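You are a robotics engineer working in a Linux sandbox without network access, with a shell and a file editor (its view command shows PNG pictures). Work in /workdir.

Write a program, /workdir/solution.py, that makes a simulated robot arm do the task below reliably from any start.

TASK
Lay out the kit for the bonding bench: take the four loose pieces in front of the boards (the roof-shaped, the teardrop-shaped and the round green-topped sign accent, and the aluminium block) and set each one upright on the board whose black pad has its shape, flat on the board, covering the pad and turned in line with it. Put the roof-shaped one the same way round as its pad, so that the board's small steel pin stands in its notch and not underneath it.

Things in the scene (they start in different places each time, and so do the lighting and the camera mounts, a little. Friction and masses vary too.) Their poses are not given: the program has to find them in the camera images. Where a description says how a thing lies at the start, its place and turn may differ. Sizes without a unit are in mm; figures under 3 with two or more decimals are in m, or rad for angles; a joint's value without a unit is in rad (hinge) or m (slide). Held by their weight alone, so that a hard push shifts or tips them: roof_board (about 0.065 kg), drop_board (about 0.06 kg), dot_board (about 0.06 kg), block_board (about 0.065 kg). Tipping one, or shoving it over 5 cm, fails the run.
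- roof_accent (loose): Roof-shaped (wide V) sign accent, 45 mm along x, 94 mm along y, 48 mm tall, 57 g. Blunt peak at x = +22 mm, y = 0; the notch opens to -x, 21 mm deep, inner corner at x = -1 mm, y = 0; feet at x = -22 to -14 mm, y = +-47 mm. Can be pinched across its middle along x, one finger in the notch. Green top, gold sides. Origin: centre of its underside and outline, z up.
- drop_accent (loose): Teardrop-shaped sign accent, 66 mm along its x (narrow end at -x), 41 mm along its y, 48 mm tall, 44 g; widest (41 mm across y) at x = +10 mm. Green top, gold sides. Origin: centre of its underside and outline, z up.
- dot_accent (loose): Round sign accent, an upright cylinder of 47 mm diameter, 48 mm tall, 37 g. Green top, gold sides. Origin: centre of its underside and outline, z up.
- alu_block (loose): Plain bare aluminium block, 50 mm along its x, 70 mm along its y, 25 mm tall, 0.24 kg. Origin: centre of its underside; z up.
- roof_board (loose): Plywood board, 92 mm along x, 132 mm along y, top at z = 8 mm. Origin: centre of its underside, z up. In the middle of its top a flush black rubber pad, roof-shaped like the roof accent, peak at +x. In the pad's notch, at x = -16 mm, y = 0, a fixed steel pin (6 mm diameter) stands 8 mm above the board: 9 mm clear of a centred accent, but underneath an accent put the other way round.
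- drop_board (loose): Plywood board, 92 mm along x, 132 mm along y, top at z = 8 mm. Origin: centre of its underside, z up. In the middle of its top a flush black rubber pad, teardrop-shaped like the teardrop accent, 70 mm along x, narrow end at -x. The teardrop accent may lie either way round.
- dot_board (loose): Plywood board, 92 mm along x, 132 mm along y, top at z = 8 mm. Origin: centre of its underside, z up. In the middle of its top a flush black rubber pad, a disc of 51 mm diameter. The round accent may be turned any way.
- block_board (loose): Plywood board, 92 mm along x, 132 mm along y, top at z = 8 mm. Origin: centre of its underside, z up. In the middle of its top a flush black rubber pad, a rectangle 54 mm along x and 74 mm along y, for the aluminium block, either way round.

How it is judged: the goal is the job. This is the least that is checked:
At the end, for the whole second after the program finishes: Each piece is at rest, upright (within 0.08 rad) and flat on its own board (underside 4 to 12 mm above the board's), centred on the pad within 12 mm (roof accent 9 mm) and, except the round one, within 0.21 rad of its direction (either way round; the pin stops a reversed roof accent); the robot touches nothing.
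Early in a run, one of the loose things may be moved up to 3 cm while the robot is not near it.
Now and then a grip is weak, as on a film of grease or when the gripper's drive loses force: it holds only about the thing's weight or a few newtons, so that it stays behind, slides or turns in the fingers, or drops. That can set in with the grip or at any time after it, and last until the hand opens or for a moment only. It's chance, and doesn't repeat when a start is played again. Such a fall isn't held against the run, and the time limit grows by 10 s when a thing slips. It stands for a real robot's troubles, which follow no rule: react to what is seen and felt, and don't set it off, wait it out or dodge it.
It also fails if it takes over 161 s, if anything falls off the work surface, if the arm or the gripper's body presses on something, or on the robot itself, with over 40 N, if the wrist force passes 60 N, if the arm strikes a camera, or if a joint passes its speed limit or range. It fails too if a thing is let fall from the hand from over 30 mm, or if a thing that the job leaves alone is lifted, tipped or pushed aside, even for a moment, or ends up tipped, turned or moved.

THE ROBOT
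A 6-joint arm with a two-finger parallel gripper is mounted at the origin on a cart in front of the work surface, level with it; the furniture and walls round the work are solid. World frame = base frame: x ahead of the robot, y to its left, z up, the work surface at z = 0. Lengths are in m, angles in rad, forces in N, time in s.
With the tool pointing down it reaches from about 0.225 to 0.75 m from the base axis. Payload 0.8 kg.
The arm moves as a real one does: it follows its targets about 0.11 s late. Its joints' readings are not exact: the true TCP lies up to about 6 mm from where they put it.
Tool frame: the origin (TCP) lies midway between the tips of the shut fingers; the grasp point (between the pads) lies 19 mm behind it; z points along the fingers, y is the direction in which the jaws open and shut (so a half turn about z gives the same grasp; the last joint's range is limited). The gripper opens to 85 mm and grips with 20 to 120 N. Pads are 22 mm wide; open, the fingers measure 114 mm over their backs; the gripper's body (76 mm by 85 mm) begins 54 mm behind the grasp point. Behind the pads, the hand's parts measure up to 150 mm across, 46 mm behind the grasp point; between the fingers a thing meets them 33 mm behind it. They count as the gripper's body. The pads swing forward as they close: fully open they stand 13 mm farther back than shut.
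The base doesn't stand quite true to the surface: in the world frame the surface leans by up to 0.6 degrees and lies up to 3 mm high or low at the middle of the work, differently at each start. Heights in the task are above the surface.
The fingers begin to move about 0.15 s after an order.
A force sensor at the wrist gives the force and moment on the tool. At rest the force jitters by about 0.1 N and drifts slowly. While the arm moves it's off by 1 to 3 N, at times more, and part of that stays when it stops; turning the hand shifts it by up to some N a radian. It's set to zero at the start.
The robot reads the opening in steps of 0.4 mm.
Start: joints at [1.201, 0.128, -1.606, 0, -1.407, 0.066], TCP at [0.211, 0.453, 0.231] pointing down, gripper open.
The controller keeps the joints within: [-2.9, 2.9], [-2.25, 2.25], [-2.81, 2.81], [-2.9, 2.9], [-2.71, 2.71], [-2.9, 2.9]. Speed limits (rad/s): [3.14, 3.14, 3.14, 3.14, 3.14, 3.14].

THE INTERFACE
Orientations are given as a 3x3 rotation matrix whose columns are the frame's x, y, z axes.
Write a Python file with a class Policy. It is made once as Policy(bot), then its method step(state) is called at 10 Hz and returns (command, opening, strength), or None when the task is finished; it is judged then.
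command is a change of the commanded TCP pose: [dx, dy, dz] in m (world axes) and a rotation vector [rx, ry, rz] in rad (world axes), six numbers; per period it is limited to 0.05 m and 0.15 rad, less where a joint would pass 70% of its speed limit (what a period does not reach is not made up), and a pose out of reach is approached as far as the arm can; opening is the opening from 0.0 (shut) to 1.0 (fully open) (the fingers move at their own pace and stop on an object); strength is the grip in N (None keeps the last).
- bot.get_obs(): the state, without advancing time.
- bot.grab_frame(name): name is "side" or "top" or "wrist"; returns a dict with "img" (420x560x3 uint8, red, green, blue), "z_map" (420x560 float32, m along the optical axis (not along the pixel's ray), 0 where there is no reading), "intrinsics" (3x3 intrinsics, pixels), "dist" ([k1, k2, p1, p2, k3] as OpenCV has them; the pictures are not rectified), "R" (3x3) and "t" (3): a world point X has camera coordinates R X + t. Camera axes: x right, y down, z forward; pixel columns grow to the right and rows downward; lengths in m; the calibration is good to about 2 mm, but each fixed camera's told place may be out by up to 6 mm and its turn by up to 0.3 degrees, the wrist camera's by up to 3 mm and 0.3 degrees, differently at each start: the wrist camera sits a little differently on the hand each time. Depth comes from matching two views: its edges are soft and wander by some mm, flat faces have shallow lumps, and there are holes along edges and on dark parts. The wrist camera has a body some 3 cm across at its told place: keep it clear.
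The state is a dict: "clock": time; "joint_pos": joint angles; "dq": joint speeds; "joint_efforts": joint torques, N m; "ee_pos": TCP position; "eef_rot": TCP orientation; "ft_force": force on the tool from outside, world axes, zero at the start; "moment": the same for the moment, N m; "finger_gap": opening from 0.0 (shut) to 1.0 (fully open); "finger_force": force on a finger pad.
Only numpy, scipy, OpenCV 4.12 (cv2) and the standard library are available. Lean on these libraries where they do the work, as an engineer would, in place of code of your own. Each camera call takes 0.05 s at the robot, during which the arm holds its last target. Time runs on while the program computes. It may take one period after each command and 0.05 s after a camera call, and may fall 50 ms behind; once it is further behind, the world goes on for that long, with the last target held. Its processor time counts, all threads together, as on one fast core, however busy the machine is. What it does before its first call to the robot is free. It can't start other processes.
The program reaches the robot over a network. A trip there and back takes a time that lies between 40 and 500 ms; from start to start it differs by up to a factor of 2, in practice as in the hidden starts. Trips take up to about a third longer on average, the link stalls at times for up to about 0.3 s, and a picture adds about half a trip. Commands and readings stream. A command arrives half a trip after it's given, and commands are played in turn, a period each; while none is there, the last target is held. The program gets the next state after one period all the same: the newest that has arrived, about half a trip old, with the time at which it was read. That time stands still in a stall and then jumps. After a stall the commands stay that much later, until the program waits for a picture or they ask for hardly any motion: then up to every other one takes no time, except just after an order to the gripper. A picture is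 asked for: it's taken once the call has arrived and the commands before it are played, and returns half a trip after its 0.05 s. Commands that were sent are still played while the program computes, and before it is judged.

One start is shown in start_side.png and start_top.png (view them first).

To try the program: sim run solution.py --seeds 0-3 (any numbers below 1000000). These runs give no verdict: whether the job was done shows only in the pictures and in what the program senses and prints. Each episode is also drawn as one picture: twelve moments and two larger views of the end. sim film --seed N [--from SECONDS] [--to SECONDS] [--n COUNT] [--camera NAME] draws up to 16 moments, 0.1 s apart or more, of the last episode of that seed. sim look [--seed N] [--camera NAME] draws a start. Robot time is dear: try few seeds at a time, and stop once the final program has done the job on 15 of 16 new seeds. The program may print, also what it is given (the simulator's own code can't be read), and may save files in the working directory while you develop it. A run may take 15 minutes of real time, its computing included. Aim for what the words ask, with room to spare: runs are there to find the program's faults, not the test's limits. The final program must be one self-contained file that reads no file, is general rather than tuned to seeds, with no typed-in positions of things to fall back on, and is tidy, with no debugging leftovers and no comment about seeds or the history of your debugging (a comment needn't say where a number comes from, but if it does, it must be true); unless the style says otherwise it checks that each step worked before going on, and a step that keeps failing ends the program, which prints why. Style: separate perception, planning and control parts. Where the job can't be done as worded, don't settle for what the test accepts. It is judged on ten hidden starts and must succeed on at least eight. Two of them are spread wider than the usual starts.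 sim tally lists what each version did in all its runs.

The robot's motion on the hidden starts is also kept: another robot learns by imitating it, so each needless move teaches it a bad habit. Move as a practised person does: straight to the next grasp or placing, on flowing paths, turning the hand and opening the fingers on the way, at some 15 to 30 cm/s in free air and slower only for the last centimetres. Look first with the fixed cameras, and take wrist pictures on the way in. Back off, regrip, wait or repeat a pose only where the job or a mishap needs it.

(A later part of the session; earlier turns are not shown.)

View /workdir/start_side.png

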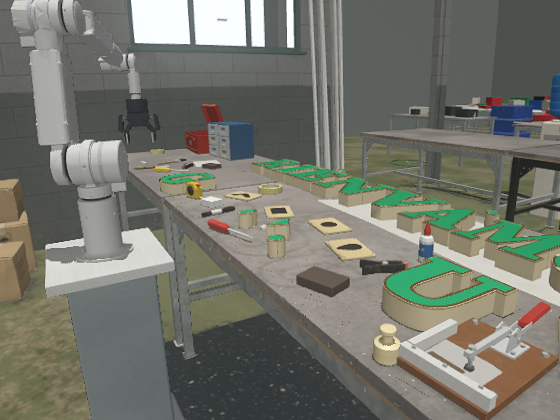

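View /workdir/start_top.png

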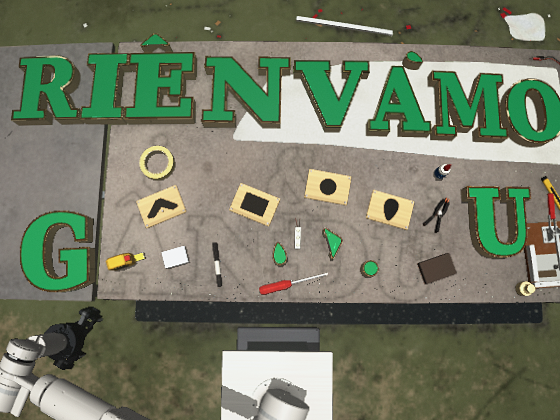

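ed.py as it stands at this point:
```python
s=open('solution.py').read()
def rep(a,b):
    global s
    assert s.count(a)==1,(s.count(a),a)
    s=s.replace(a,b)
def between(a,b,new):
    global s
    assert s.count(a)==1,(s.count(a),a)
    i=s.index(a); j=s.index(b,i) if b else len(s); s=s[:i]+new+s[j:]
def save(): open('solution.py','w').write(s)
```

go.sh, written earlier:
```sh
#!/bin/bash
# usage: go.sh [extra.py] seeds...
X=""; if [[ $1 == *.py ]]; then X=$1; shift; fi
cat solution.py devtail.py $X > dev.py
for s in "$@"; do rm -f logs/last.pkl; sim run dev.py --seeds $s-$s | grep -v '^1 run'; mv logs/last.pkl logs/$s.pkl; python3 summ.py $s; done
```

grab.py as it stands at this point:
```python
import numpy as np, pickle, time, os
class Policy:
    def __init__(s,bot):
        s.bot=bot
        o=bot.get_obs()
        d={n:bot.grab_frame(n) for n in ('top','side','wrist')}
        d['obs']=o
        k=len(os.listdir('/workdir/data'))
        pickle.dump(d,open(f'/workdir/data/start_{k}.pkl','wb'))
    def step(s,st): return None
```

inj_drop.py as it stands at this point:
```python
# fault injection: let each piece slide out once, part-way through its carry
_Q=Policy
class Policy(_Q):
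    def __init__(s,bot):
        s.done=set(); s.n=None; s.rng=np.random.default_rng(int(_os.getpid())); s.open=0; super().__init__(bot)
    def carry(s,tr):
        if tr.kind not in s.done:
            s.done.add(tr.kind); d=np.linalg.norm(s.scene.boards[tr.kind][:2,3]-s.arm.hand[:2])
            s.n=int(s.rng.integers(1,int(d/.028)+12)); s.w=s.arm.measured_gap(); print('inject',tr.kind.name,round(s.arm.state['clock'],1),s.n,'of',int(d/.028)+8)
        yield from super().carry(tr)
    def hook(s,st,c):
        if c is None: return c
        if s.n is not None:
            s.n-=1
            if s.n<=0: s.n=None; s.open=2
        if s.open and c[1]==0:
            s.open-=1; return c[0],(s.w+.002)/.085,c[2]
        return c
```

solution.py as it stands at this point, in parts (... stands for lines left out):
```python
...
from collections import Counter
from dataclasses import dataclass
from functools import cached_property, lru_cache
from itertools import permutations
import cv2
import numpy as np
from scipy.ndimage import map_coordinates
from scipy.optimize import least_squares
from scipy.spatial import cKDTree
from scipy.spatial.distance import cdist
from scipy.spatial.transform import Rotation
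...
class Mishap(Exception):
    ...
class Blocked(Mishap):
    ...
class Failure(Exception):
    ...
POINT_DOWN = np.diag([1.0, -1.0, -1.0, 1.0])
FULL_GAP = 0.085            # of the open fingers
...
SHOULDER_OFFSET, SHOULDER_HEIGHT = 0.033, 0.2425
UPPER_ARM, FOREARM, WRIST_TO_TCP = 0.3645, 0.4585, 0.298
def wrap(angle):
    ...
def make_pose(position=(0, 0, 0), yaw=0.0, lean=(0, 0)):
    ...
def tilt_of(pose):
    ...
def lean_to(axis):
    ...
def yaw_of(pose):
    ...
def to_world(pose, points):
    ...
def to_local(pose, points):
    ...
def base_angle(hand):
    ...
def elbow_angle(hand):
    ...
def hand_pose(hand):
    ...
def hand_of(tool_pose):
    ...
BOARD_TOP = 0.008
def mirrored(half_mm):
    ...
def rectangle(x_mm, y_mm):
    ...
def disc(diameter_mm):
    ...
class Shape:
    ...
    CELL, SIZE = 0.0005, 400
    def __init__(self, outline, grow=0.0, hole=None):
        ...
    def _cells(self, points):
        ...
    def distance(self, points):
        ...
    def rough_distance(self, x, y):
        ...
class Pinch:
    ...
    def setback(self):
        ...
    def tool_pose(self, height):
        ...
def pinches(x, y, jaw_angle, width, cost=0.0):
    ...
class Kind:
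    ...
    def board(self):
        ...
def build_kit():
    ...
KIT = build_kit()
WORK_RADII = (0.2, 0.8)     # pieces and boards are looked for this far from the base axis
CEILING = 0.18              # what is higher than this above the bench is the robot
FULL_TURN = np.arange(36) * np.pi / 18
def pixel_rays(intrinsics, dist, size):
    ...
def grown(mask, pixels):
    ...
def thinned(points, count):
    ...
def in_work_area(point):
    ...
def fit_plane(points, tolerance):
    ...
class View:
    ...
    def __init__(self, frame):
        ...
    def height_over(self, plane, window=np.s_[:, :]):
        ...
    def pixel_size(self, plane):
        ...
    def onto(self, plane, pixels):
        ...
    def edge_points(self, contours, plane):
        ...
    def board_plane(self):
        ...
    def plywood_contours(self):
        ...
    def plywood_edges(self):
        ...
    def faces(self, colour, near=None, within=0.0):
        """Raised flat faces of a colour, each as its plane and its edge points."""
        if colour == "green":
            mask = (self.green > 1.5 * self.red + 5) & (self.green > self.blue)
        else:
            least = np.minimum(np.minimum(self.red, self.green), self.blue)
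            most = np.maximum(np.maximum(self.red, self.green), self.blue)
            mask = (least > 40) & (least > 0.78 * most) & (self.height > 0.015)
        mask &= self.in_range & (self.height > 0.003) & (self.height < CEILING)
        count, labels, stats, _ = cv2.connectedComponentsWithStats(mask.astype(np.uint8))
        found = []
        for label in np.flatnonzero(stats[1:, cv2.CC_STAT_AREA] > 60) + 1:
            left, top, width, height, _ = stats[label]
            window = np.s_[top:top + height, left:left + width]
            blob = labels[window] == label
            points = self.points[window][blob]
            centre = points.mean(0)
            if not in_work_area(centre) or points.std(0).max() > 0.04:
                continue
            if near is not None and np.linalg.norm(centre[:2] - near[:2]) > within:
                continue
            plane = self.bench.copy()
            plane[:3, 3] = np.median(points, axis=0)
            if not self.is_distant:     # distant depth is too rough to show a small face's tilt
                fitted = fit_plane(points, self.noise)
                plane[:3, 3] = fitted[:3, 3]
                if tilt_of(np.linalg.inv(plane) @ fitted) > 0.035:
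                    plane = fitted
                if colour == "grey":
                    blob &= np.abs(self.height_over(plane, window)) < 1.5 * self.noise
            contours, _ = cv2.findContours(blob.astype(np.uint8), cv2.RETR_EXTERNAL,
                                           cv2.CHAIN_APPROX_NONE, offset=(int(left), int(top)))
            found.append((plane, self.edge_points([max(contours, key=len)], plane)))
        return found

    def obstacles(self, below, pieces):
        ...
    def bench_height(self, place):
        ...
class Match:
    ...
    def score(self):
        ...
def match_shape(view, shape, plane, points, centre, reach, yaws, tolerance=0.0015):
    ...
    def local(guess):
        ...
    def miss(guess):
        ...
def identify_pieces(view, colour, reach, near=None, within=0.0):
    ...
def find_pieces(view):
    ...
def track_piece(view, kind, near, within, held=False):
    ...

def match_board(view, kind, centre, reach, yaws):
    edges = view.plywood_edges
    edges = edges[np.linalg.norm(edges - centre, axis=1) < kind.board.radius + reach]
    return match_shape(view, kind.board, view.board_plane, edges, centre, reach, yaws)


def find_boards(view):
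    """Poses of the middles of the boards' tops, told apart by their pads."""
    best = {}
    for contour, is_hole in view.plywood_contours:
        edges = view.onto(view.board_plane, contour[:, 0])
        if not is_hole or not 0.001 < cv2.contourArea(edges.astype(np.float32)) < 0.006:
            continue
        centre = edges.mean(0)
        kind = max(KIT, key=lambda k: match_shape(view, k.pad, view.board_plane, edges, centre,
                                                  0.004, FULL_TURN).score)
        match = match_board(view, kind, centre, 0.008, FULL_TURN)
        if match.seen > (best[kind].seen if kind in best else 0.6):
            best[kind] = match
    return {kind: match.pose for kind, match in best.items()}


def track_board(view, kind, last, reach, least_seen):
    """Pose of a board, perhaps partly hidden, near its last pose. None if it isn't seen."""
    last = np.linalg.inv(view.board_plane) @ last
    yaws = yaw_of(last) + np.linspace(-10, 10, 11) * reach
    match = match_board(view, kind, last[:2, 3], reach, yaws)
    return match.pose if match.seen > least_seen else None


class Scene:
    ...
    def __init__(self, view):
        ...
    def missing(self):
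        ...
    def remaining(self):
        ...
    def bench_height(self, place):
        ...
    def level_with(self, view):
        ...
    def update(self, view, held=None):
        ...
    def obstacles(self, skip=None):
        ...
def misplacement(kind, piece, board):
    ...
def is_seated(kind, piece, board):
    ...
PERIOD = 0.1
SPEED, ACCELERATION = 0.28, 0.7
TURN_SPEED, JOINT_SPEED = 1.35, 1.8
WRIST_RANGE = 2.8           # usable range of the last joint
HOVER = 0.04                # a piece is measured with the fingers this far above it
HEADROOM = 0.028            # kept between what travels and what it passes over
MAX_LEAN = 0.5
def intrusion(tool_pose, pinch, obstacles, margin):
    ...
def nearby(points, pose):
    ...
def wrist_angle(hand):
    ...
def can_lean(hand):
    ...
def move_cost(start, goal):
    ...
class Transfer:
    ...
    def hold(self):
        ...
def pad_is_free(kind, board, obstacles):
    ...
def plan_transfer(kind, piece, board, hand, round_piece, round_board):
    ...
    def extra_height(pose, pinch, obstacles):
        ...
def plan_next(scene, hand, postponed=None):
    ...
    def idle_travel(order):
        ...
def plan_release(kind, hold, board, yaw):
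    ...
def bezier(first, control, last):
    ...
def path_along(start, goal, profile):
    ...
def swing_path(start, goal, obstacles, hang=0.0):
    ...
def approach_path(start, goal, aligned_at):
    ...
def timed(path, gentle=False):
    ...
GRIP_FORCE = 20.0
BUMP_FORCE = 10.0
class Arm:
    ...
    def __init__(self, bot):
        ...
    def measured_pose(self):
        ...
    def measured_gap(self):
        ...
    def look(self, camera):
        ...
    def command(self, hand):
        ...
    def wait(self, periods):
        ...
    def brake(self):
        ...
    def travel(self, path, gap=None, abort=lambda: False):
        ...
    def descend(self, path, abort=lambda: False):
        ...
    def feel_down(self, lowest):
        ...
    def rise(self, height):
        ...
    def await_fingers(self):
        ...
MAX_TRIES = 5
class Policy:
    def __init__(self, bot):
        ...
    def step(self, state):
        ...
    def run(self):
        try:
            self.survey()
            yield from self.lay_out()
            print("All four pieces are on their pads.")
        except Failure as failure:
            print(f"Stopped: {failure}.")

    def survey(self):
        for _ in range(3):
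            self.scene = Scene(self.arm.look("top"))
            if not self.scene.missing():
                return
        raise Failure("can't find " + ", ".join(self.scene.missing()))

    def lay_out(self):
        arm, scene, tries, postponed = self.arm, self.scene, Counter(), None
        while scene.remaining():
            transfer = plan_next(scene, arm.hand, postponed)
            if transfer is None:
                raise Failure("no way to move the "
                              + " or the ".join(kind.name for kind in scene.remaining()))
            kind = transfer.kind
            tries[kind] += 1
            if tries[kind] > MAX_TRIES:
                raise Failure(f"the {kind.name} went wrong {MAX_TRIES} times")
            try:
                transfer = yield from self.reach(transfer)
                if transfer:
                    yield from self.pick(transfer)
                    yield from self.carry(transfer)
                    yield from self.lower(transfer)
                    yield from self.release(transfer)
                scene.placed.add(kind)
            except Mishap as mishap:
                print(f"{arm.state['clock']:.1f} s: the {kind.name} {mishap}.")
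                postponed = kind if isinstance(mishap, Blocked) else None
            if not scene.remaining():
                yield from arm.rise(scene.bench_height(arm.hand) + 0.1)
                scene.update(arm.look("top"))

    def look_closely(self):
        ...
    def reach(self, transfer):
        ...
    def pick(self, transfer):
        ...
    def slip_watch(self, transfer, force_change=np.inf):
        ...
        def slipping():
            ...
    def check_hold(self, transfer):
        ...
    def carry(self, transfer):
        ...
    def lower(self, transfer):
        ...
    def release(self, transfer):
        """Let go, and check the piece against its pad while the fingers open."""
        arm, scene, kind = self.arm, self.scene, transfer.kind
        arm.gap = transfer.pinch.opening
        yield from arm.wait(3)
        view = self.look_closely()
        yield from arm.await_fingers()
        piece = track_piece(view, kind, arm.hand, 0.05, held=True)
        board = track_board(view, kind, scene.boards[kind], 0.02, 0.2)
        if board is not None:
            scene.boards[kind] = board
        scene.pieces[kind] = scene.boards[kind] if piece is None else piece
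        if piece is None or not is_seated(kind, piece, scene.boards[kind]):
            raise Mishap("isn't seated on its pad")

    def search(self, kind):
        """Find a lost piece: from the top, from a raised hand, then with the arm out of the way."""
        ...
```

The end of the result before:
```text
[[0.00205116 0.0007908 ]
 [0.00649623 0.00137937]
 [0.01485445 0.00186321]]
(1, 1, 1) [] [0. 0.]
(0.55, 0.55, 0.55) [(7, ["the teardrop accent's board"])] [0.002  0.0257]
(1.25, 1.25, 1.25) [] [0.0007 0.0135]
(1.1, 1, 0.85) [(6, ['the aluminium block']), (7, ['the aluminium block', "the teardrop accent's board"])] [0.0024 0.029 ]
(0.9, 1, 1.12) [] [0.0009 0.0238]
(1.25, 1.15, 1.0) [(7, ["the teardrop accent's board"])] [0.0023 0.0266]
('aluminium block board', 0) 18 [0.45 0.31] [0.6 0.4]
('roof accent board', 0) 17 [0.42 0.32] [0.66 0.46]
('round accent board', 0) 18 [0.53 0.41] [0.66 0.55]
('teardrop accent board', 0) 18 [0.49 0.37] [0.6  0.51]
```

```bash
cd /workdir; python3 - <<'E'
import pickle,numpy as np,solution as S,cv2
f=pickle.load(open(f'data/start_7.pkl','rb'))['top']; f['img']=(f['img']*.55).astype(np.uint8); v=S.View(f)
im=cv2.convertScaleAbs(f['img'][...,::-1],alpha=1.6)
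for c,h in v.plywood_contours: cv2.drawContours(im,[c],-1,(0,0,255) if h else (255,0,0))
hh=cv2.applyColorMap((np.clip((v.height+.005)/.025,0,1)*255).astype(np.uint8),cv2.COLORMAP_TURBO)
cv2.imwrite('m.png',cv2.resize(np.vstack([im[130:220,230:430],hh[130:220,230:430]]),None,fx=6,fy=6,interpolation=0))
E
```

View /workdir/m.png

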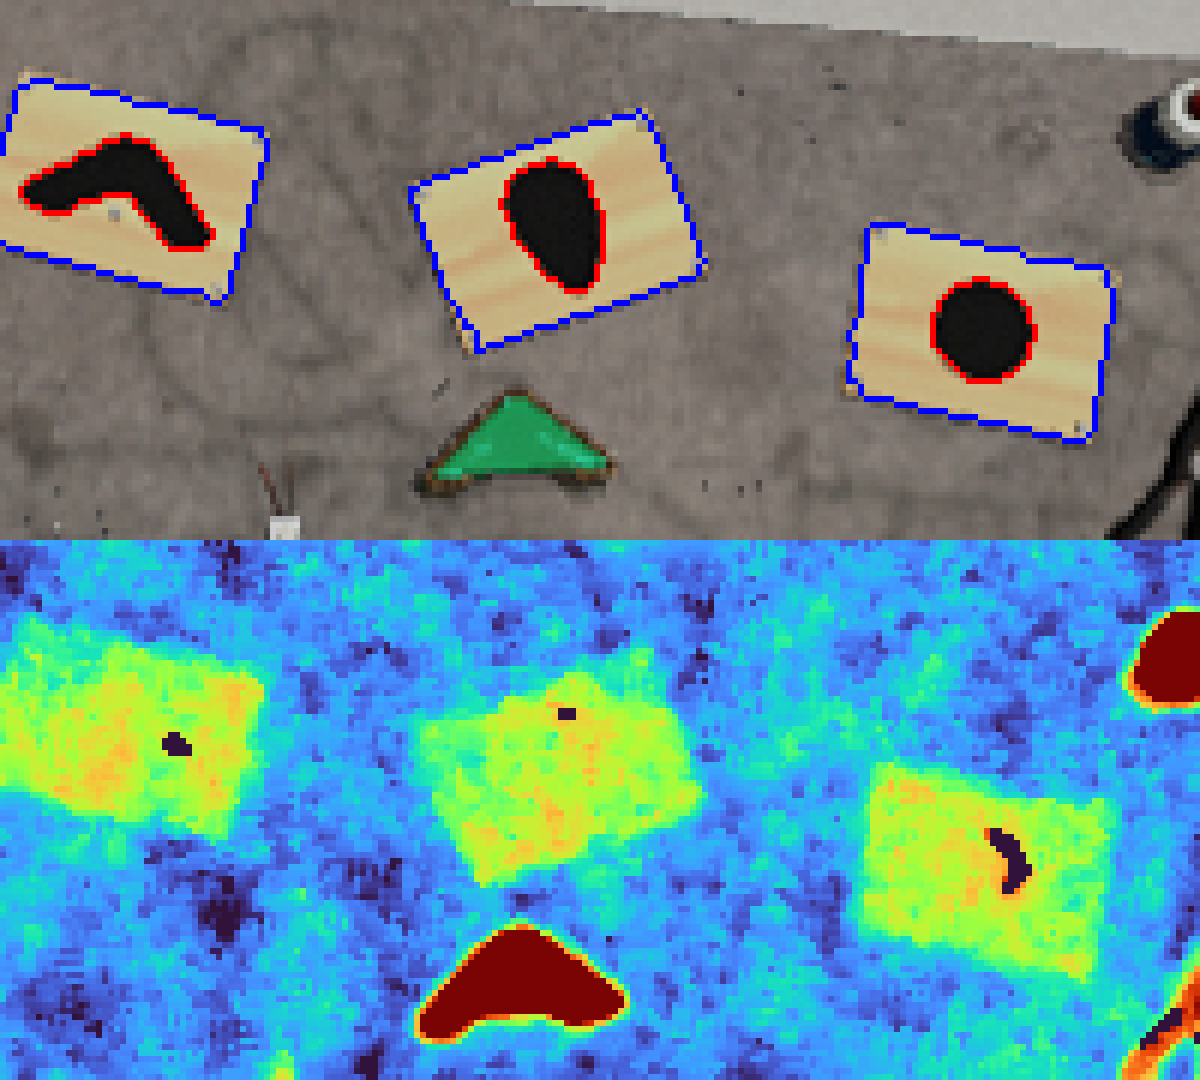

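```bash
cd /workdir; python3 - <<'E'
from ed import *
rep('''        kind = max(KIT, key=lambda k: match_shape(view, k.pad, view.board_plane, edges, centre,
                                                  0.004, FULL_TURN).score)
''','''        kind = max(KIT, key=lambda k: match_shape(view, k.board, view.board_plane, edges, centre,
                                                  0.008, FULL_TURN).fit)
''')
rep("mask = (least > 40) & (least > 0.78 * most) & (self.height > 0.015)","mask = (least > np.clip(0.78 * most, 40, 160)) & (self.height > 0.015)")
save()
import pickle,numpy as np,solution as S,cv2
for gain in ((1,1,1),(.55,.55,.55),(1.25,1.25,1.25),(1.1,1,.85),(.9,1,1.12),(1.25,1.15,1.)):
    bad=[];err=[];mg=[];seen=[];pc=[]
    for k in range(16):
        f=pickle.load(open(f'data/start_{k}.pkl','rb'))['top']; ref=S.Scene(S.View(f))
        f['img']=np.clip(f['img']*np.array(gain),0,255).astype(np.uint8); v=S.View(f); sc=S.Scene(v)
        if sc.missing(): bad.append((k,sc.missing())); continue
        for c,h in v.plywood_contours:
            e=v.onto(v.board_plane,c[:,0])
            if h and .001<cv2.contourArea(e.astype(np.float32))<.006:
                ms=[S.match_shape(v,kd.board,v.board_plane,e,e.mean(0),.008,S.FULL_TURN).fit for kd in S.KIT]; mg.append(sorted(ms)[-2:])
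                seen.append(S.match_board(v,S.KIT[np.argmax(ms)],e.mean(0),.008,S.FULL_TURN).seen)
        pc+=[(m.fit,m.seen) for c in('green','grey') for _,m in S.identify_pieces(v,c,.004) if m.seen>.6]
        err+=[(np.linalg.norm((a[kd]-b[kd])[:3,3]),0 if kd.is_round or kd.colour=='grey' else abs(S.wrap(S.yaw_of(a[kd])-S.yaw_of(b[kd])))) for a,b in((sc.boards,ref.boards),(sc.pieces,ref.pieces)) for kd in S.KIT]
    mg=np.array(mg); print(gain,bad,np.max(err,0).round(4),len(mg),'pad best min',mg[:,1].min().round(2),'2nd max',mg[:,0].max().round(2),'seen',min(seen).round(2),'pieces',len(pc),np.min(pc,0).round(2))
E
```

```text
(1, 1, 1) [(14, ["the aluminium block's board"])] [0. 0.] 60 pad best min 0.61 2nd max 0.82 seen 0.88 pieces 63 [0.25 0.7 ]
(0.55, 0.55, 0.55) [(14, ["the aluminium block's board"])] [0.002  0.0257] 60 pad best min 0.62 2nd max 0.83 seen 0.89 pieces 60 [0.92 0.99]
(1.25, 1.25, 1.25) [(14, ["the aluminium block's board"])] [0.0007 0.0135] 60 pad best min 0.57 2nd max 0.84 seen 0.87 pieces 61 [0.42 0.75]
Traceback (most recent call last):
  File "<stdin>", line 22, in <module>
KeyError: Kind(name='aluminium block', height=0.025, colour='grey', body=<solution.Shape object at 0x7fbec9677b50>, face=<solution.Shape object at 0x7fbec8b865d0>, pad=<solution.Shape object at 0x7fbec8b866c0>, pinches=(Pinch(x=0, y=0, yaw=1.5707963267948966, width=0.05, opening=0.07200000000000001, cost=0.0), Pinch(x=0, y=0, yaw=1.5707963267948966, width=0.05, opening=0.062, cost=1.5), Pinch(x=0, y=0, yaw=-1.5707963267948966, width=0.05, opening=0.07200000000000001, cost=0.0), Pinch(x=0, y=0, yaw=-1.5707963267948966, width=0.05, opening=0.062, cost=1.5), Pinch(x=0, y=0, yaw=3.141592653589793, width=0.07, opening=0.085, cost=3), Pinch(x=0, y=0, yaw=3.141592653589793, width=0.07, opening=0.082, cost=4.5), Pinch(x=0, y=0, yaw=0.0, width=0.07, opening=0.085, cost=3), Pinch(x=0, y=0, yaw=0.0, width=0.07, opening=0.082, cost=4.5)), tip_heights=(0.004, 0.012), turns=((0, 0),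 (3.141592653589793, 0)), is_round=False)
```

```bash
cd /workdir; python3 - <<'E'
from ed import *
between("def find_boards","def track_board",'''def proportions(outline):
    """Length, width and root of the area of an outline."""
    outline = (outline * 1000).astype(np.float32)
    sides = sorted(cv2.minAreaRect(outline)[1])
    return np.array([*sides, np.sqrt(cv2.contourArea(outline))]) / 1000


def find_boards(view):
    """Poses of the middles of the boards' tops, told apart by their pads."""
    best = {}
    for contour in (contour for contour, is_hole in view.plywood_contours if is_hole):
        edges = view.onto(view.board_plane, contour[:, 0])
        size = proportions(edges) - view.pixel_size(view.board_plane)
        kind = min(KIT, key=lambda k: np.linalg.norm(size - proportions(k.pad.border)))
        match = match_board(view, kind, edges.mean(0), 0.008, FULL_TURN)
        if match.seen > (best[kind].seen if kind in best else 0.6):
            best[kind] = match
    return {kind: match.pose for kind, match in best.items()}


''')
save()
E
cat > t_gain.py <<'E'
import pickle,numpy as np,solution as S,cv2
for gain in ((1,1,1),(.55,.55,.55),(1.25,1.25,1.25),(1.1,1,.85),(.9,1,1.12),(1.25,1.15,1.)):
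    bad=[];err=[];mg=[];seen=[];pc=[];dv=[];rev=[]
    for k in range(16):
        f=pickle.load(open(f'data/start_{k}.pkl','rb'))['top']; ref=S.Scene(S.View(f))
        f['img']=np.clip(f['img']*np.array(gain),0,255).astype(np.uint8); v=S.View(f); sc=S.Scene(v)
        if sc.missing(): bad.append((k,sc.missing())); continue
        for c,h in v.plywood_contours:
            e=v.onto(v.board_plane,c[:,0])
            if h:
                d=[S.proportions(e)-v.pixel_size(v.board_plane)-S.proportions(kd.pad.border) for kd in S.KIT]; ms=np.linalg.norm(d,axis=1); mg.append(sorted(ms)[:2]); dv.append(d[np.argmin(ms)])
                seen.append(S.match_board(v,S.KIT[np.argmin(ms)],e.mean(0),.008,S.FULL_TURN).seen)
        rev+=[abs(S.yaw_of(sc.boards[kd])) for kd in S.KIT[:2]]
        pc+=[(m.fit,m.seen) for c in('green','grey') for _,m in S.identify_pieces(v,c,.004) if m.fit>.6 and m.seen>.5]
        err+=[(np.linalg.norm((a[kd]-b[kd])[:3,3]),0 if kd.is_round or kd.colour=='grey' else abs(S.wrap(S.yaw_of(a[kd])-S.yaw_of(b[kd])))) for a,b in((sc.boards,ref.boards),(sc.pieces,ref.pieces)) for kd in S.KIT]
    mg=np.array(mg); print(gain,bad,np.max(err,0).round(4),len(mg),'pad best max',mg[:,0].max().round(4),'2nd min',mg[:,1].min().round(4),np.mean(dv,0).round(4),'seen',min(seen).round(2),'yaw',round(max(rev),2),'pieces',len(pc),np.min(pc,0).round(2))
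E
python3 t_gain.py
```

```text
(1, 1, 1) [(3, ["the roof accent's board"])] [0. 0.] 60 pad best max 0.0097 2nd min 0.0108 [-0.0011 -0.0026 -0.0028] seen 0.88 yaw 0.51 pieces 60 [0.88 0.99]
Traceback (most recent call last):
  File "/workdir/t_gain.py", line 15, in <module>
    err+=[(np.linalg.norm((a[kd]-b[kd])[:3,3]),0 if kd.is_round or kd.colour=='grey' else abs(S.wrap(S.yaw_of(a[kd])-S.yaw_of(b[kd])))) for a,b in((sc.boards,ref.boards),(sc.pieces,ref.pieces)) for kd in S.KIT]
                                 ~^^^^
KeyError: Kind(name='roof accent', height=0.048, colour='green', body=<solution.Shape object at 0x7fb46ddb30e0>, face=<solution.Shape object at 0x7fb46d4c7d90>, pad=<solution.Shape object at 0x7fb46d4c7c50>, pinches=(Pinch(x=0.007, y=0, yaw=1.5707963267948966, width=0.03, opening=0.052, cost=0.0), Pinch(x=0.007, y=0, yaw=1.5707963267948966, width=0.03, opening=0.041999999999999996, cost=1.5), Pinch(x=0.007, y=0, yaw=-1.5707963267948966, width=0.03, opening=0.052, cost=0.0), Pinch(x=0.007, y=0, yaw=-1.5707963267948966, width=0.03, opening=0.041999999999999996, cost=1.5), Pinch(x=-0.007, y=0.025, yaw=2.2607963267948965, width=0.02, opening=0.041999999999999996, cost=4), Pinch(x=-0.007, y=0.025, yaw=2.2607963267948965, width=0.02, opening=0.032, cost=5.5), Pinch(x=-0.007, y=0.025, yaw=-0.8807963267948966, width=0.02, opening=0.041999999999999996, cost=4), Pinch(x=-0.007, y=0.025, yaw=-0.8807963267948966, width=0.02, opening=0.032, cost=5.5), Pinch(x=-0.007, y=-0.025, yaw=0.8807963267948966, width=0.02, opening=0.041999999999999996, cost=4), Pinch(x=-0.007, y=-0.025, yaw=0.8807963267948966, width=0.02, opening=0.032, cost=5.5), Pinch(x=-0.007, y=-0.025, yaw=-2.2607963267948965, width=0.02, opening=0.041999999999999996, cost=4), Pinch(x=-0.007, y=-0.025, yaw=-2.2607963267948965, width=0.02, opening=0.032, cost=5.5)), tip_heights=(0.018, 0.03), turns=((0, 0),), is_round=False)
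```

```bash
cd /workdir; python3 - <<'E'
from ed import *
between("def proportions","def track_board",'''def pad_mismatch(kind, board, pad_edges):
    """Root mean square distance of edge points from the outline of a board's pad."""
    return np.sqrt(np.mean(kind.pad.distance(to_local(board, pad_edges)[:, :2]) ** 2))


def find_boards(view):
    """Poses of the middles of the boards' tops, told apart by their pads."""
    best = {}
    for contour in (contour for contour, is_hole in view.plywood_contours if is_hole):
        edges = view.onto(view.board_plane, contour[:, 0])
        matches = {kind: match_board(view, kind, edges.mean(0), 0.004, FULL_TURN) for kind in KIT}
        edges = to_world(view.board_plane, np.insert(edges, 2, 0, axis=1))
        kind = min(KIT, key=lambda k: pad_mismatch(k, matches[k].pose, edges))
        if matches[kind].seen > (best[kind].seen if kind in best else 0.6):
            best[kind] = matches[kind]
    return {kind: match.pose for kind, match in best.items()}


''')
save()
t=open('t_gain.py').read()
i=t.index("                d=[S.prop"); j=t.index("        rev+=")
t=t[:i]+"""                M=[S.match_board(v,kd,e.mean(0),.004,S.FULL_TURN) for kd in S.KIT]; w=S.to_world(v.board_plane,np.insert(e,2,0,axis=1))
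                ms=[S.pad_mismatch(kd,m.pose,w) for kd,m in zip(S.KIT,M)]; mg.append(sorted(ms)[:2]); b=np.argmin(ms); seen.append(M[b].seen); dv.append([np.mean(S.KIT[b].pad.distance(S.to_local(M[b].pose,w)[:,:2]))])
"""+t[j:]
open('t_gain.py','w').write(t)
E
python3 t_gain.py; python3 t_top.py | cut -c1-30 | tail -2
```

```text
(1, 1, 1) [] [0. 0.] 64 pad best max 0.002 2nd min 0.0048 [-0.0001] seen 0.89 yaw 0.51 pieces 64 [0.88 0.99]
(0.55, 0.55, 0.55) [] [0.002  0.0257] 64 pad best max 0.0018 2nd min 0.0047 [0.0001] seen 0.89 yaw 0.5 pieces 64 [0.92 0.99]
(1.25, 1.25, 1.25) [] [0.0007 0.0135] 64 pad best max 0.0036 2nd min 0.0048 [-0.0002] seen 0.87 yaw 0.5 pieces 64 [0.88 0.99]
(1.1, 1, 0.85) [] [0.0025 0.029 ] 64 pad best max 0.0018 2nd min 0.0047 [0.0002] seen 0.87 yaw 0.51 pieces 64 [0.95 0.99]
(0.9, 1, 1.12) [] [0.0009 0.0238] 64 pad best max 0.0022 2nd min 0.0049 [-0.0004] seen 0.88 yaw 0.51 pieces 65 [0.87 0.62]
(1.25, 1.15, 1.0) [] [0.0022 0.0266] 64 pad best max 0.0018 2nd min 0.0047 [0.0001] seen 0.89 yaw 0.5 pieces 64 [0.9  0.99]
14 [0.008 0.117 0.005 0.071] 1
15 [0.008 0.126 0.005 0.078] 1
```

```bash
cd /workdir; python3 - <<'E'
from ed import *
rep('''            raise Mishap("isn't seated on its pad")
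''','''            raise Mishap("isn't seated on its pad")
        distance, turn, _, _ = misplacement(kind, piece, scene.boards[kind])
        self.report(kind, f"is on its pad, {distance * 1000:.1f} mm and {turn:.2f} rad off")
''')
rep('''                print(f"{arm.state['clock']:.1f} s: the {kind.name} {mishap}.")
''','''                self.report(kind, mishap)
''')
rep('''    def survey(self):''','''    def report(self, kind, news):
        print(f"{self.arm.state['clock']:.1f} s: the {kind.name} {news}.")

    def survey(self):''')
save()
E
sed -n '/^# -* planning/,$p' solution.py; awk 'length>100' solution.py
```

```bash
cd /workdir; sed -i 's/int(d\/.028)+12/int(d\/.028)+9/' inj_drop.py; ./go.sh inj_drop.py 5 11
```

```text
# ---------------------------------------------------------------- planning

PERIOD = 0.1
SPEED, ACCELERATION = 0.28, 0.7
TURN_SPEED, JOINT_SPEED = 1.35, 1.8
WRIST_RANGE = 2.8           # usable range of the last joint
HOVER = 0.04                # a piece is measured with the fingers this far above it
HEADROOM = 0.028            # kept between what travels and what it passes over
MAX_LEAN = 0.5


def intrusion(tool_pose, pinch, obstacles, margin):
    """How far obstacles reach up into the open hand, made wider by a margin."""
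    half = pinch.opening / 2
    #         centre x, half x, half y, height above the TCP
    parts = ((0.0, 0.012, half + 0.0145, pinch.setback),    # fingers
             (0.0, 0.016, half + 0.033, 0.042),             # knuckles
             (0.0, 0.020, 0.075, 0.060),                    # linkage
             (0.0, 0.038, 0.043, 0.073),                    # body
             (0.077, 0.020, 0.030, 0.122))                  # camera
    x, y, z = to_local(tool_pose, obstacles).T
    return max(np.max(-z[(np.abs(x - middle) < half_x + margin) & (np.abs(y) < half_y + margin)],
                      initial=-1.0) - height for middle, half_x, half_y, height in parts)


def nearby(points, pose):
    return points[np.linalg.norm(points[:, :2] - pose[:2, 3], axis=1) < 0.13]


def wrist_angle(hand):
    return abs(base_angle(hand) - hand[3])


def can_lean(hand):
    """Whether the arm can hold the hand at its slant."""
    lean = np.linalg.norm(hand[4:])
    return lean < 0.1 or (lean < MAX_LEAN and elbow_angle(hand) > 0.45)


def move_cost(start, goal):
    """Roughly the seconds a move takes, with a little extra for turning at all."""
    turn = abs(goal[3] - start[3])
    travel = np.linalg.norm(goal[:2] - start[:2])
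    return max(travel / SPEED, turn / TURN_SPEED) + 0.2 * turn + 0.05 * wrist_angle(goal) ** 2


@dataclass
class Transfer:
    """How to take one piece to its pad."""
    kind: Kind
    pinch: Pinch
    tip_height: float
    grasp: np.ndarray
    release_yaw: float
    cost: float

    @property
    def hold(self):
        """Pose of the tool in the piece's frame."""
        return self.pinch.tool_pose(self.tip_height)


def pad_is_free(kind, board, obstacles):
    points = to_local(board, obstacles)
    return not np.any((points[:, 2] > 0.015) & (kind.pad.distance(points[:, :2]) < 0.005))


def plan_transfer(kind, piece, board, hand, round_piece, round_board):
    """The quickest way to move a piece that keeps the hand clear at both ends, or None."""
    round_piece, round_board = nearby(round_piece, piece), nearby(round_board, board)
    if tilt_of(piece) > MAX_LEAN or not pad_is_free(kind, board, round_board):
        return None
    if not can_lean(hand_of(piece @ POINT_DOWN)):       # then the fingers will straighten it
        middle = to_world(piece, np.array([0, 0, kind.height / 2]))
        piece = make_pose(middle - (0, 0, kind.height / 2), yaw_of(piece))
    if kind.is_round:
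        piece = piece @ make_pose(yaw=hand[3] - yaw_of(piece))
        board = board @ make_pose(yaw=hand[3] - yaw_of(board))
    usual, highest = kind.tip_heights
    base, board_yaw = base_angle(board[:3, 3]), yaw_of(board)

    def extra_height(pose, pinch, obstacles):
        """How much higher than usual the hand must be for a tight and for a roomy fit."""
        tool_pose = pose @ pinch.tool_pose(usual)
        return 0.004 + np.array([intrusion(tool_pose, pinch, obstacles, margin)
                                 for margin in (0.004, 0.012)])

    options = []
    for pinch in kind.pinches:
        grasp = hand_of(piece @ pinch.tool_pose(usual))
        for turn, turn_cost in kind.turns:
            release = np.r_[board[:3, 3], base + wrap(board_yaw + turn + pinch.yaw - base)]
            if max(wrist_angle(grasp), wrist_angle(release)) < WRIST_RANGE:
                cost = pinch.cost + turn_cost + move_cost(hand, grasp) + move_cost(grasp, release)
                options.append((cost, pinch, turn, release[3]))
    best, at_piece = None, {}
    for cost, pinch, turn, release_yaw in sorted(options, key=lambda option: option[0]):
        if best and cost > best.cost:
            break
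        if pinch not in at_piece:
            at_piece[pinch] = extra_height(piece, pinch, round_piece)
        if usual + at_piece[pinch][0] > highest:
            continue
        tight, roomy = np.maximum(at_piece[pinch],
                                  extra_height(board @ make_pose(yaw=turn), pinch, round_board))
        cost += 60 * np.clip(roomy, 0, 0.04)
        if usual + tight <= highest and (best is None or cost < best.cost):
            tip_height = usual + max(0.0, roomy if usual + roomy <= highest else tight)
            best = Transfer(kind, pinch, tip_height, hand_of(piece @ pinch.tool_pose(tip_height)),
                            release_yaw, cost)
    return best


def plan_next(scene, hand, postponed=None):
    """The transfer that begins the shortest round of the remaining pieces, or None."""
    def idle_travel(order):
        stops = [hand[:2]] + [scene.boards[kind][:2, 3] for kind in order]
        return sum(np.linalg.norm(scene.pieces[kind][:2, 3] - stop)
                   for kind, stop in zip(order, stops))

    orders = sorted(permutations(scene.remaining()), key=idle_travel)
    firsts = sorted(dict.fromkeys(order[0] for order in orders), key=lambda k: k is postponed)
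    # Where the rough top view shows no room, the wrist camera may yet find some.
    transfers = (plan_transfer(kind, scene.pieces[kind], scene.boards[kind], hand,
                               scene.obstacles(skip=kind) if cautious else np.empty((0, 3)),
                               scene.obstacles(skip=kind))
                 for cautious in (True, False) for kind in firsts)
    return next(filter(None, transfers), None)


def plan_release(kind, hold, board, yaw):
    """The hand that seats a piece on its pad, turned as near to a given yaw as the pad allows.

    hold is the pose of the tool in the piece's frame.
    """
    turns = [turn for turn, _ in kind.turns]
    if kind.is_round:
        turns = [yaw - yaw_of(board @ hold @ POINT_DOWN)]
    return min((hand_of(board @ make_pose(yaw=turn) @ hold) for turn in turns),
               key=lambda hand: abs(hand[3] - yaw))


def bezier(first, control, last):
    u = np.linspace(0, 1, 30)[:, None]
    return (1 - u) ** 2 * first + 2 * u * (1 - u) * np.array(control) + u ** 2 * last


def path_along(start, goal, profile):
    """Hands from a profile of (share of the way across, height)."""
    path = start + profile[:, :1] * (goal - start)
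    path[:, 2] = profile[:, 1]
    base = base_angle(path)
    path[:, 3] = np.clip(path[:, 3], base - WRIST_RANGE - 0.06, base + WRIST_RANGE + 0.06)
    return path


def swing_path(start, goal, obstacles, hang=0.0):
    """One curve up, across and down to the goal.

    hang is how far a held piece reaches below the TCP.
    """
    shares = np.linspace(0, 1, 21)
    ranges = cdist(start[:2] + shares[:, None] * (goal - start)[:2], obstacles[:, :2])
    tops = np.where(ranges < 0.07, obstacles[:, 2] + hang,
                    np.where(ranges < 0.11, obstacles[:, 2] - 0.042, 0.0))
    floor = tops.max(1, initial=0.0) + HEADROOM
    distance = np.linalg.norm((goal - start)[:2])
    corner = 0.1 / max(distance, 0.2)
    leave = max(start[2], floor[shares <= corner].max() - HEADROOM / 2)
    arrive = max(goal[2], floor[shares >= 1 - corner].max() - HEADROOM / 2)
    first = max(floor.max(), leave + min(0.03, leave - start[2], distance / 3))
    last = max(floor.max(), arrive + min(0.015, distance / 6))
    out, back = ((share, first + share * (last - first)) for share in (corner, 1 - corner))
    return path_along(start, goal, np.vstack([
        (0, start[2]), bezier((0, leave), (0, first), out), bezier(back, (1, last), (1, arrive)),
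        (1, goal[2])]))


def approach_path(start, goal, aligned_at):
    """A curve that lines up with the goal by a given height, then runs along the goal's fingers."""
    aside, turn = np.linalg.norm((goal - start)[:2]), np.abs(goal - start)[3:].max()
    if aside > 0.02 or turn > 0.3:
        aligned_at = max(aligned_at, start[2] - 0.015)
    elif aside < 0.003 and turn < 0.05:
        aligned_at = min(aligned_at, start[2])
    axis = hand_pose(goal)[:3, 2]
    aligned = goal + np.r_[axis / axis[2] * (aligned_at - goal[2]), 0, 0, 0]
    if aligned_at > start[2]:
        profile = bezier((0, start[2]), (0, aligned_at + 0.004), (1, aligned_at))
    else:
        profile = bezier((0, start[2]), (1, (start[2] + aligned_at) / 2), (1, aligned_at))
    return np.vstack([path_along(start, aligned, profile), goal])


def timed(path, gentle=False):
    """One hand per period along a path, within the limits of speed and acceleration.

    A gentle move slows down over its last centimetres.
    """
    weights = np.r_[1, 1, 1, np.full(3, SPEED / TURN_SPEED)]
    lengths = np.r_[0, np.linalg.norm(np.diff(path, axis=0) * weights, axis=1).cumsum()]
    if lengths[-1] < 1e-4:
        return path[-1:]
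    along, step = np.linspace(0, lengths[-1], int(lengths[-1] / 0.002) + 4, retstep=True)
    path = np.column_stack([np.interp(along, lengths, column) for column in path.T])
    slope = np.gradient(path, step, axis=0)
    bend = np.linalg.norm(np.gradient(slope[:, :3], step, axis=0), axis=1)
    joints = np.gradient([base_angle(path) - path[:, 3], elbow_angle(path)], step, axis=1)
    speed = 1 / np.max([np.linalg.norm(slope[:, :3], axis=1) / SPEED,
                        np.linalg.norm(slope[:, 3:], axis=1) / TURN_SPEED,
                        np.abs(joints).max(0) / JOINT_SPEED,
                        np.sqrt(bend / (2 * ACCELERATION))], axis=0)
    if gentle:
        speed = np.minimum(speed, 0.025 + 4 * along[::-1])
    speed[[0, -1]] = 0
    gain = 2 * ACCELERATION * along
    speed = np.sqrt(np.maximum(0, np.minimum(
        np.minimum.accumulate(speed ** 2 - gain) + gain,
        np.minimum.accumulate((speed ** 2 + gain)[::-1])[::-1] - gain)))
    times = np.r_[0, np.cumsum(2 * step / (speed[1:] + speed[:-1]))]
    ticks = np.linspace(0, times[-1], int(np.ceil(times[-1] / PERIOD)) + 1)[1:]
    return np.column_stack([np.interp(ticks, times, column) for column in path.T])


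# ---------------------------------------------------------------- control

GRIP_FORCE = 20.0
BUMP_FORCE = 10.0


class Arm:
    """Streams commands. Its moves are generators that yield one command per period."""

    def __init__(self, bot):
        self.bot = bot
        self.state = bot.get_obs()
        self.hand = hand_of(self.measured_pose())       # where the commands so far lead
        self.gap = FULL_GAP
        self.last_step = np.zeros(6)
        frame = bot.grab_frame("wrist")
        world_to_camera = np.eye(4)
        world_to_camera[:3] = np.c_[frame["R"], frame["t"]]
        self.tool_in_camera = world_to_camera @ self.measured_pose()

    def measured_pose(self):
        pose = np.eye(4)
        pose[:3] = np.c_[self.state["eef_rot"], self.state["ee_pos"]]
        return pose

    def measured_gap(self):
        return self.state["finger_gap"] * FULL_GAP

    def look(self, camera):
        view = View(self.bot.grab_frame(camera))
        self.state = self.bot.get_obs()
        self.last_step = np.zeros(6)
        measured = hand_of(self.measured_pose())
        astray = np.abs(measured - self.hand) > np.repeat([0.0025, 0.02], 3)
        if camera == "wrist" and astray.any() and np.abs(self.state["dq"]).max() < 0.01:
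            self.hand = measured        # the controller cut a command short
        return view

    def command(self, hand):
        turn = hand_pose(hand)[:3, :3] @ hand_pose(self.hand)[:3, :3].T
        change = np.r_[hand[:3] - self.hand[:3], Rotation.from_matrix(turn).as_rotvec()]
        self.hand, self.last_step = hand, hand - self.hand
        return change, self.gap / FULL_GAP, GRIP_FORCE

    def wait(self, periods):
        for _ in range(periods):
            yield self.command(self.hand)

    def brake(self):
        step = self.last_step * [1, 1, self.last_step[2] > 0, 1, 1, 1]
        for share in (0.6, 0.25):
            yield self.command(self.hand + share * step)

    def travel(self, path, gap=None, abort=lambda: False):
        """Follow a path, setting the fingers once under way. False if it was aborted."""
        hands = timed(path)
        for index, hand in enumerate(hands):
            if abort():
                yield from self.brake()
                return False
            if gap is not None and index >= len(hands) // 3:
                self.gap = gap
            yield self.command(hand)
        return True

    def descend(self, path, abort=lambda: False):
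        """Follow a path gently. On a bump or an abort, take the pressure off and return False."""
        rest_force = self.state["ft_force"][2]
        for hand in timed(path, gentle=True):
            if abort() or self.state["ft_force"][2] - rest_force > BUMP_FORCE:
                eased = self.hand.copy()
                eased[2] = np.clip(self.state["ee_pos"][2], eased[2], eased[2] + 0.045)
                yield self.command(eased)
                return False
            yield self.command(hand)
        return True

    def feel_down(self, lowest):
        """Creep straight down until something is touched or a height is reached."""
        rest_force = self.state["ft_force"][2]
        while self.hand[2] > lowest and self.state["ft_force"][2] - rest_force < BUMP_FORCE / 3:
            yield self.command(self.hand - [0, 0, 0.0012, 0, 0, 0])

    def rise(self, height):
        goal = self.hand.copy()
        goal[2] = max(goal[2], height)
        yield from self.travel(np.array([self.hand, goal]))

    def await_fingers(self):
        """Wait until the fingers have reached their gap or have stopped on something."""
        before = self.state
        for _ in range(15):
            now = self.state
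            stopped = (now["clock"] > before["clock"] + PERIOD / 2
                       and abs(now["finger_gap"] - before["finger_gap"]) < 0.01)
            gripping = self.gap == 0 and now["finger_force"] > (0.05 if stopped else GRIP_FORCE / 2)
            if gripping or abs(self.measured_gap() - self.gap) < 0.004:
                return
            before = now
            yield from self.wait(1)


# ---------------------------------------------------------------- the job

MAX_TRIES = 5


class Policy:
    def __init__(self, bot):
        self.arm = Arm(bot)
        self.home = self.arm.hand
        self.scene = None
        self.job = self.run()

    def step(self, state):
        self.arm.state = state
        return next(self.job, None)

    def run(self):
        try:
            self.survey()
            yield from self.lay_out()
            print("All four pieces are on their pads.")
        except Failure as failure:
            print(f"Stopped: {failure}.")

    def report(self, kind, news):
        print(f"{self.arm.state['clock']:.1f} s: the {kind.name} {news}.")

    def survey(self):
        for _ in range(3):
            self.scene = Scene(self.arm.look("top"))
            if not self.scene.missing():
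                return
        raise Failure("can't find " + ", ".join(self.scene.missing()))

    def lay_out(self):
        arm, scene, tries, postponed = self.arm, self.scene, Counter(), None
        while scene.remaining():
            transfer = plan_next(scene, arm.hand, postponed)
            if transfer is None:
                raise Failure("no way to move the "
                              + " or the ".join(kind.name for kind in scene.remaining()))
            kind = transfer.kind
            tries[kind] += 1
            if tries[kind] > MAX_TRIES:
                raise Failure(f"the {kind.name} went wrong {MAX_TRIES} times")
            try:
                transfer = yield from self.reach(transfer)
                if transfer:
                    yield from self.pick(transfer)
                    yield from self.carry(transfer)
                    yield from self.lower(transfer)
                    yield from self.release(transfer)
                scene.placed.add(kind)
            except Mishap as mishap:
                self.report(kind, mishap)
                postponed = kind if isinstance(mishap, Blocked) else None
            if not scene.remaining():
                yield from arm.rise(scene.bench_height(arm.hand) + 0.1)
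                scene.update(arm.look("top"))

    def look_closely(self):
        view = self.arm.look("wrist")
        self.scene.level_with(view)
        return view

    def reach(self, transfer):
        """Go over a piece and measure it. Returns the plan for it, or None if it is in place."""
        arm, scene, kind = self.arm, self.scene, transfer.kind
        for _ in range(3):
            hover = transfer.grasp.copy()
            hover[2] = scene.pieces[kind][2, 3] + kind.height + HOVER
            hover[2] += max(0.0, 0.012 + intrusion(hand_pose(hover), transfer.pinch,
                                                   scene.obstacles(skip=kind), 0.02))
            yield from arm.travel(swing_path(arm.hand, hover, scene.obstacles()),
                                  transfer.pinch.opening)
            view = self.look_closely()
            piece = track_piece(view, kind, hover, 0.15)
            if piece is None:
                yield from self.search(kind)
                raise Mishap("wasn't where it was expected")
            scene.pieces[kind] = piece
            if misplacement(kind, piece, scene.boards[kind])[0] < 0.03:
                board = track_board(view, kind, scene.boards[kind], 0.024, 0.25)
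                if board is not None and is_seated(kind, piece, board):
                    return None
            fingertips = hover[2] - scene.bench_height(hover)
            transfer = plan_transfer(kind, piece, scene.boards[kind], arm.hand,
                                     view.obstacles(fingertips - 0.004, {kind: piece}),
                                     scene.obstacles(skip=kind))
            if transfer is None:
                raise Blocked("can't be gripped as it stands")
            change = transfer.grasp - arm.hand
            if abs(change[3]) < 0.5 and np.linalg.norm(change[:2]) < 0.05:
                return transfer
        raise Mishap("looks different from every side")

    def pick(self, transfer):
        """Go down round a piece and grip it. The top camera looks while the fingers close."""
        arm, scene, kind, pinch = self.arm, self.scene, transfer.kind, transfer.pinch
        arm.gap = pinch.opening
        above = scene.pieces[kind][2, 3] + kind.height + 0.01
        if not (yield from arm.descend(approach_path(arm.hand, transfer.grasp, above))):
            raise Mishap("or its neighbour was in the fingers' way")
        for _ in range(2):
            arm.gap = 0.0
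            yield from arm.wait(2)
            scene.update(arm.look("top"), held=kind)
            yield from arm.await_fingers()
            fits = abs(arm.measured_gap() - pinch.width) < 0.008
            if fits and arm.state["finger_force"] > GRIP_FORCE / 2:
                return
            arm.gap = pinch.opening
            yield from arm.await_fingers()
            if not fits:
                break
        raise Mishap("wasn't gripped properly")

    def slip_watch(self, transfer, force_change=np.inf):
        """A test for a change in the grip. Until then it keeps track of the held piece."""
        arm = self.arm
        gap, force = arm.measured_gap(), arm.state["finger_force"]

        def slipping():
            if arm.measured_gap() < gap - 0.005:
                return True
            self.scene.pieces[transfer.kind] = arm.measured_pose() @ np.linalg.inv(transfer.hold)
            return abs(arm.state["finger_force"] - force) > force_change
        return slipping

    def check_hold(self, transfer):
        """If the fingers are empty, open them and note where the piece has fallen."""
        arm, scene, kind = self.arm, self.scene, transfer.kind
        yield from arm.await_fingers()
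        if arm.measured_gap() < 0.01:
            last = scene.pieces[kind]
            scene.pieces[kind] = make_pose((*last[:2, 3], scene.bench_height(last[:2, 3])),
                                           yaw_of(last))
            arm.gap = transfer.pinch.opening
            yield from arm.wait(1)
            scene.update(arm.look("top"))
            raise Mishap("slipped out of the fingers")

    def carry(self, transfer):
        """Take the held piece to just above its pad."""
        arm, scene, kind = self.arm, self.scene, transfer.kind
        hover = plan_release(kind, transfer.hold, scene.boards[kind], transfer.release_yaw)
        # So low that a piece slipping down from here on stays between the fingers: they
        # can't shut above it and then be driven into it.
        hover[2] = scene.bench_height(hover) + BOARD_TOP + max(
            kind.height - transfer.pinch.setback - 0.004, transfer.tip_height + 0.013)
        for _ in range(3):
            path = swing_path(arm.hand, hover, scene.obstacles(skip=kind), transfer.tip_height)
            if (yield from arm.travel(path, abort=self.slip_watch(transfer))):
                return
            yield from self.check_hold(transfer)
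        raise Failure(f"the {kind.name} keeps shifting in the fingers")

    def lower(self, transfer):
        """Line a piece up with its pad as it is really held, and bring it down onto the board."""
        arm, scene, kind = self.arm, self.scene, transfer.kind
        for _ in range(3):
            slipping = self.slip_watch(transfer, force_change=4.0)
            view = self.look_closely()
            yield from self.check_hold(transfer)
            tool_pose = view.pose @ arm.tool_in_camera
            piece = track_piece(view, kind, tool_pose[:3, 3], 0.05, held=True)
            board = track_board(view, kind, scene.boards[kind], 0.052, 0.2)
            if board is not None:
                scene.boards[kind] = board
            if piece is None or slipping():
                continue
            release = plan_release(kind, np.linalg.inv(piece) @ tool_pose, scene.boards[kind],
                                   arm.hand[3])
            if not can_lean(release):
                break
            if (yield from arm.descend(approach_path(arm.hand, release, release[2] + 0.011),
                                       abort=slipping)):
                return
        yield from arm.feel_down(scene.boards[kind][2, 3] + transfer.tip_height)

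    def release(self, transfer):
        """Let go, and check the piece against its pad while the fingers open."""
        arm, scene, kind = self.arm, self.scene, transfer.kind
        arm.gap = transfer.pinch.opening
        yield from arm.wait(3)
        view = self.look_closely()
        yield from arm.await_fingers()
        piece = track_piece(view, kind, arm.hand, 0.05, held=True)
        board = track_board(view, kind, scene.boards[kind], 0.02, 0.2)
        if board is not None:
            scene.boards[kind] = board
        scene.pieces[kind] = scene.boards[kind] if piece is None else piece
        if piece is None or not is_seated(kind, piece, scene.boards[kind]):
            raise Mishap("isn't seated on its pad")
        distance, turn, _, _ = misplacement(kind, piece, scene.boards[kind])
        self.report(kind, f"is on its pad, {distance * 1000:.1f} mm and {turn:.2f} rad off")

    def search(self, kind):
        """Find a lost piece: from the top, from a raised hand, then with the arm out of the way."""
        arm, scene = self.arm, self.scene
        if kind in scene.update(arm.look("top")):
            return
        yield from arm.rise(0.2)
        piece = track_piece(arm.look("wrist"), kind, arm.hand, 0.4)
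        if piece is not None:
            scene.pieces[kind] = piece
            return
        yield from arm.travel(swing_path(arm.hand, self.home, scene.obstacles()))
        if kind not in scene.update(arm.look("top")):
            raise Failure(f"can't find the {kind.name} standing anywhere")
```

```text
seed 5: ran (62.29 s, 1.15 s of it while the program computed)
  peaks (forces smoothed over 0.04 s; joint_speed as a share of its limit): {'wrist_N': 45.42, 'joint_speed': 0.47}
  printed:
    inject aluminium block 5.8 12 of 17
    7.5 s: the aluminium block slipped out of the fingers.
    15.0 s: the aluminium block is on its pad, 0.7 mm and 0.02 rad off.
    inject roof accent 18.9 2 of 17
    20.7 s: the roof accent slipped out of the fingers.
    29.4 s: the roof accent is on its pad, 0.3 mm and 0.00 rad off.
    inject teardrop accent 34.9 14 of 21
    38.2 s: the teardrop accent slipped out of the fingers.
    45.3 s: the teardrop accent is on its pad, 0.8 mm and 0.02 rad off.
    inject round accent 49.5 12 of 12
    52.7 s: the round accent isn't seated on its pad.
    59.5 s: the round accent is on its pad, 0.1 mm and 0.00 rad off.
    All four pieces are on their pads.
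seed 5 drawn, picture: /workdir/pics/film_32_5.png
   seat(last seen): alumi 1.9mm 0.04 | teard 0.9mm 0.01 | round 0.1mm 0.00 | roof 1.7mm 0.01
   pics 33 cpu 0.27 grips [(5, 72, 7), (10, 72, 6), (18, 52, 20), (23, 52, 20), (34, 63, 15), (41, 63, 14), (49, 69, 11), (55, 69, 19)] force jumps [(6.2, 18), (6.6, 0), (19.6, 0), (36.9, 0), (43.3, 12), (57.4, 12)] q6 2.46
seed 11: ran (53.26 s, 1.33 s of it while the program computed)
  peaks (forces smoothed over 0.04 s; joint_speed as a share of its limit): {'wrist_N': 6.44, 'joint_speed': 0.53}
  printed:
    inject aluminium block 4.0 9 of 15
    6.2 s: the aluminium block slipped out of the fingers.
    12.2 s: the aluminium block is on its pad, 0.6 mm and 0.00 rad off.
    inject round accent 15.8 9 of 17
    18.0 s: the round accent slipped out of the fingers.
    inject teardrop accent 23.0 4 of 21
    24.8 s: the teardrop accent slipped out of the fingers.
    33.5 s: the teardrop accent is on its pad, 1.6 mm and 0.01 rad off.
    inject roof accent 37.2 11 of 18
    39.6 s: the roof accent slipped out of the fingers.
    45.5 s: the roof accent is on its pad, 1.1 mm and 0.01 rad off.
    Stopped: can't find the round accent standing anywhere.
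seed 11 drawn, picture: /workdir/pics/film_33_11.png
   seat(last seen): alumi 4.4mm 0.06 | roof 1.1mm 0.00 | teard 1.6mm 0.03 | round 276.1mm 0.00
   pics 31 cpu 0.19 grips [(3, 72, 6), (9, 72, 6), (15, 69, 12), (22, 63, 12), (28, 63, 12), (37, 52, 19), (42, 52, 19)] force jumps [(5.3, 0), (16.4, 2), (17.1, 0), (23.8, 0), (38.6, 0)] q6 2.54
```

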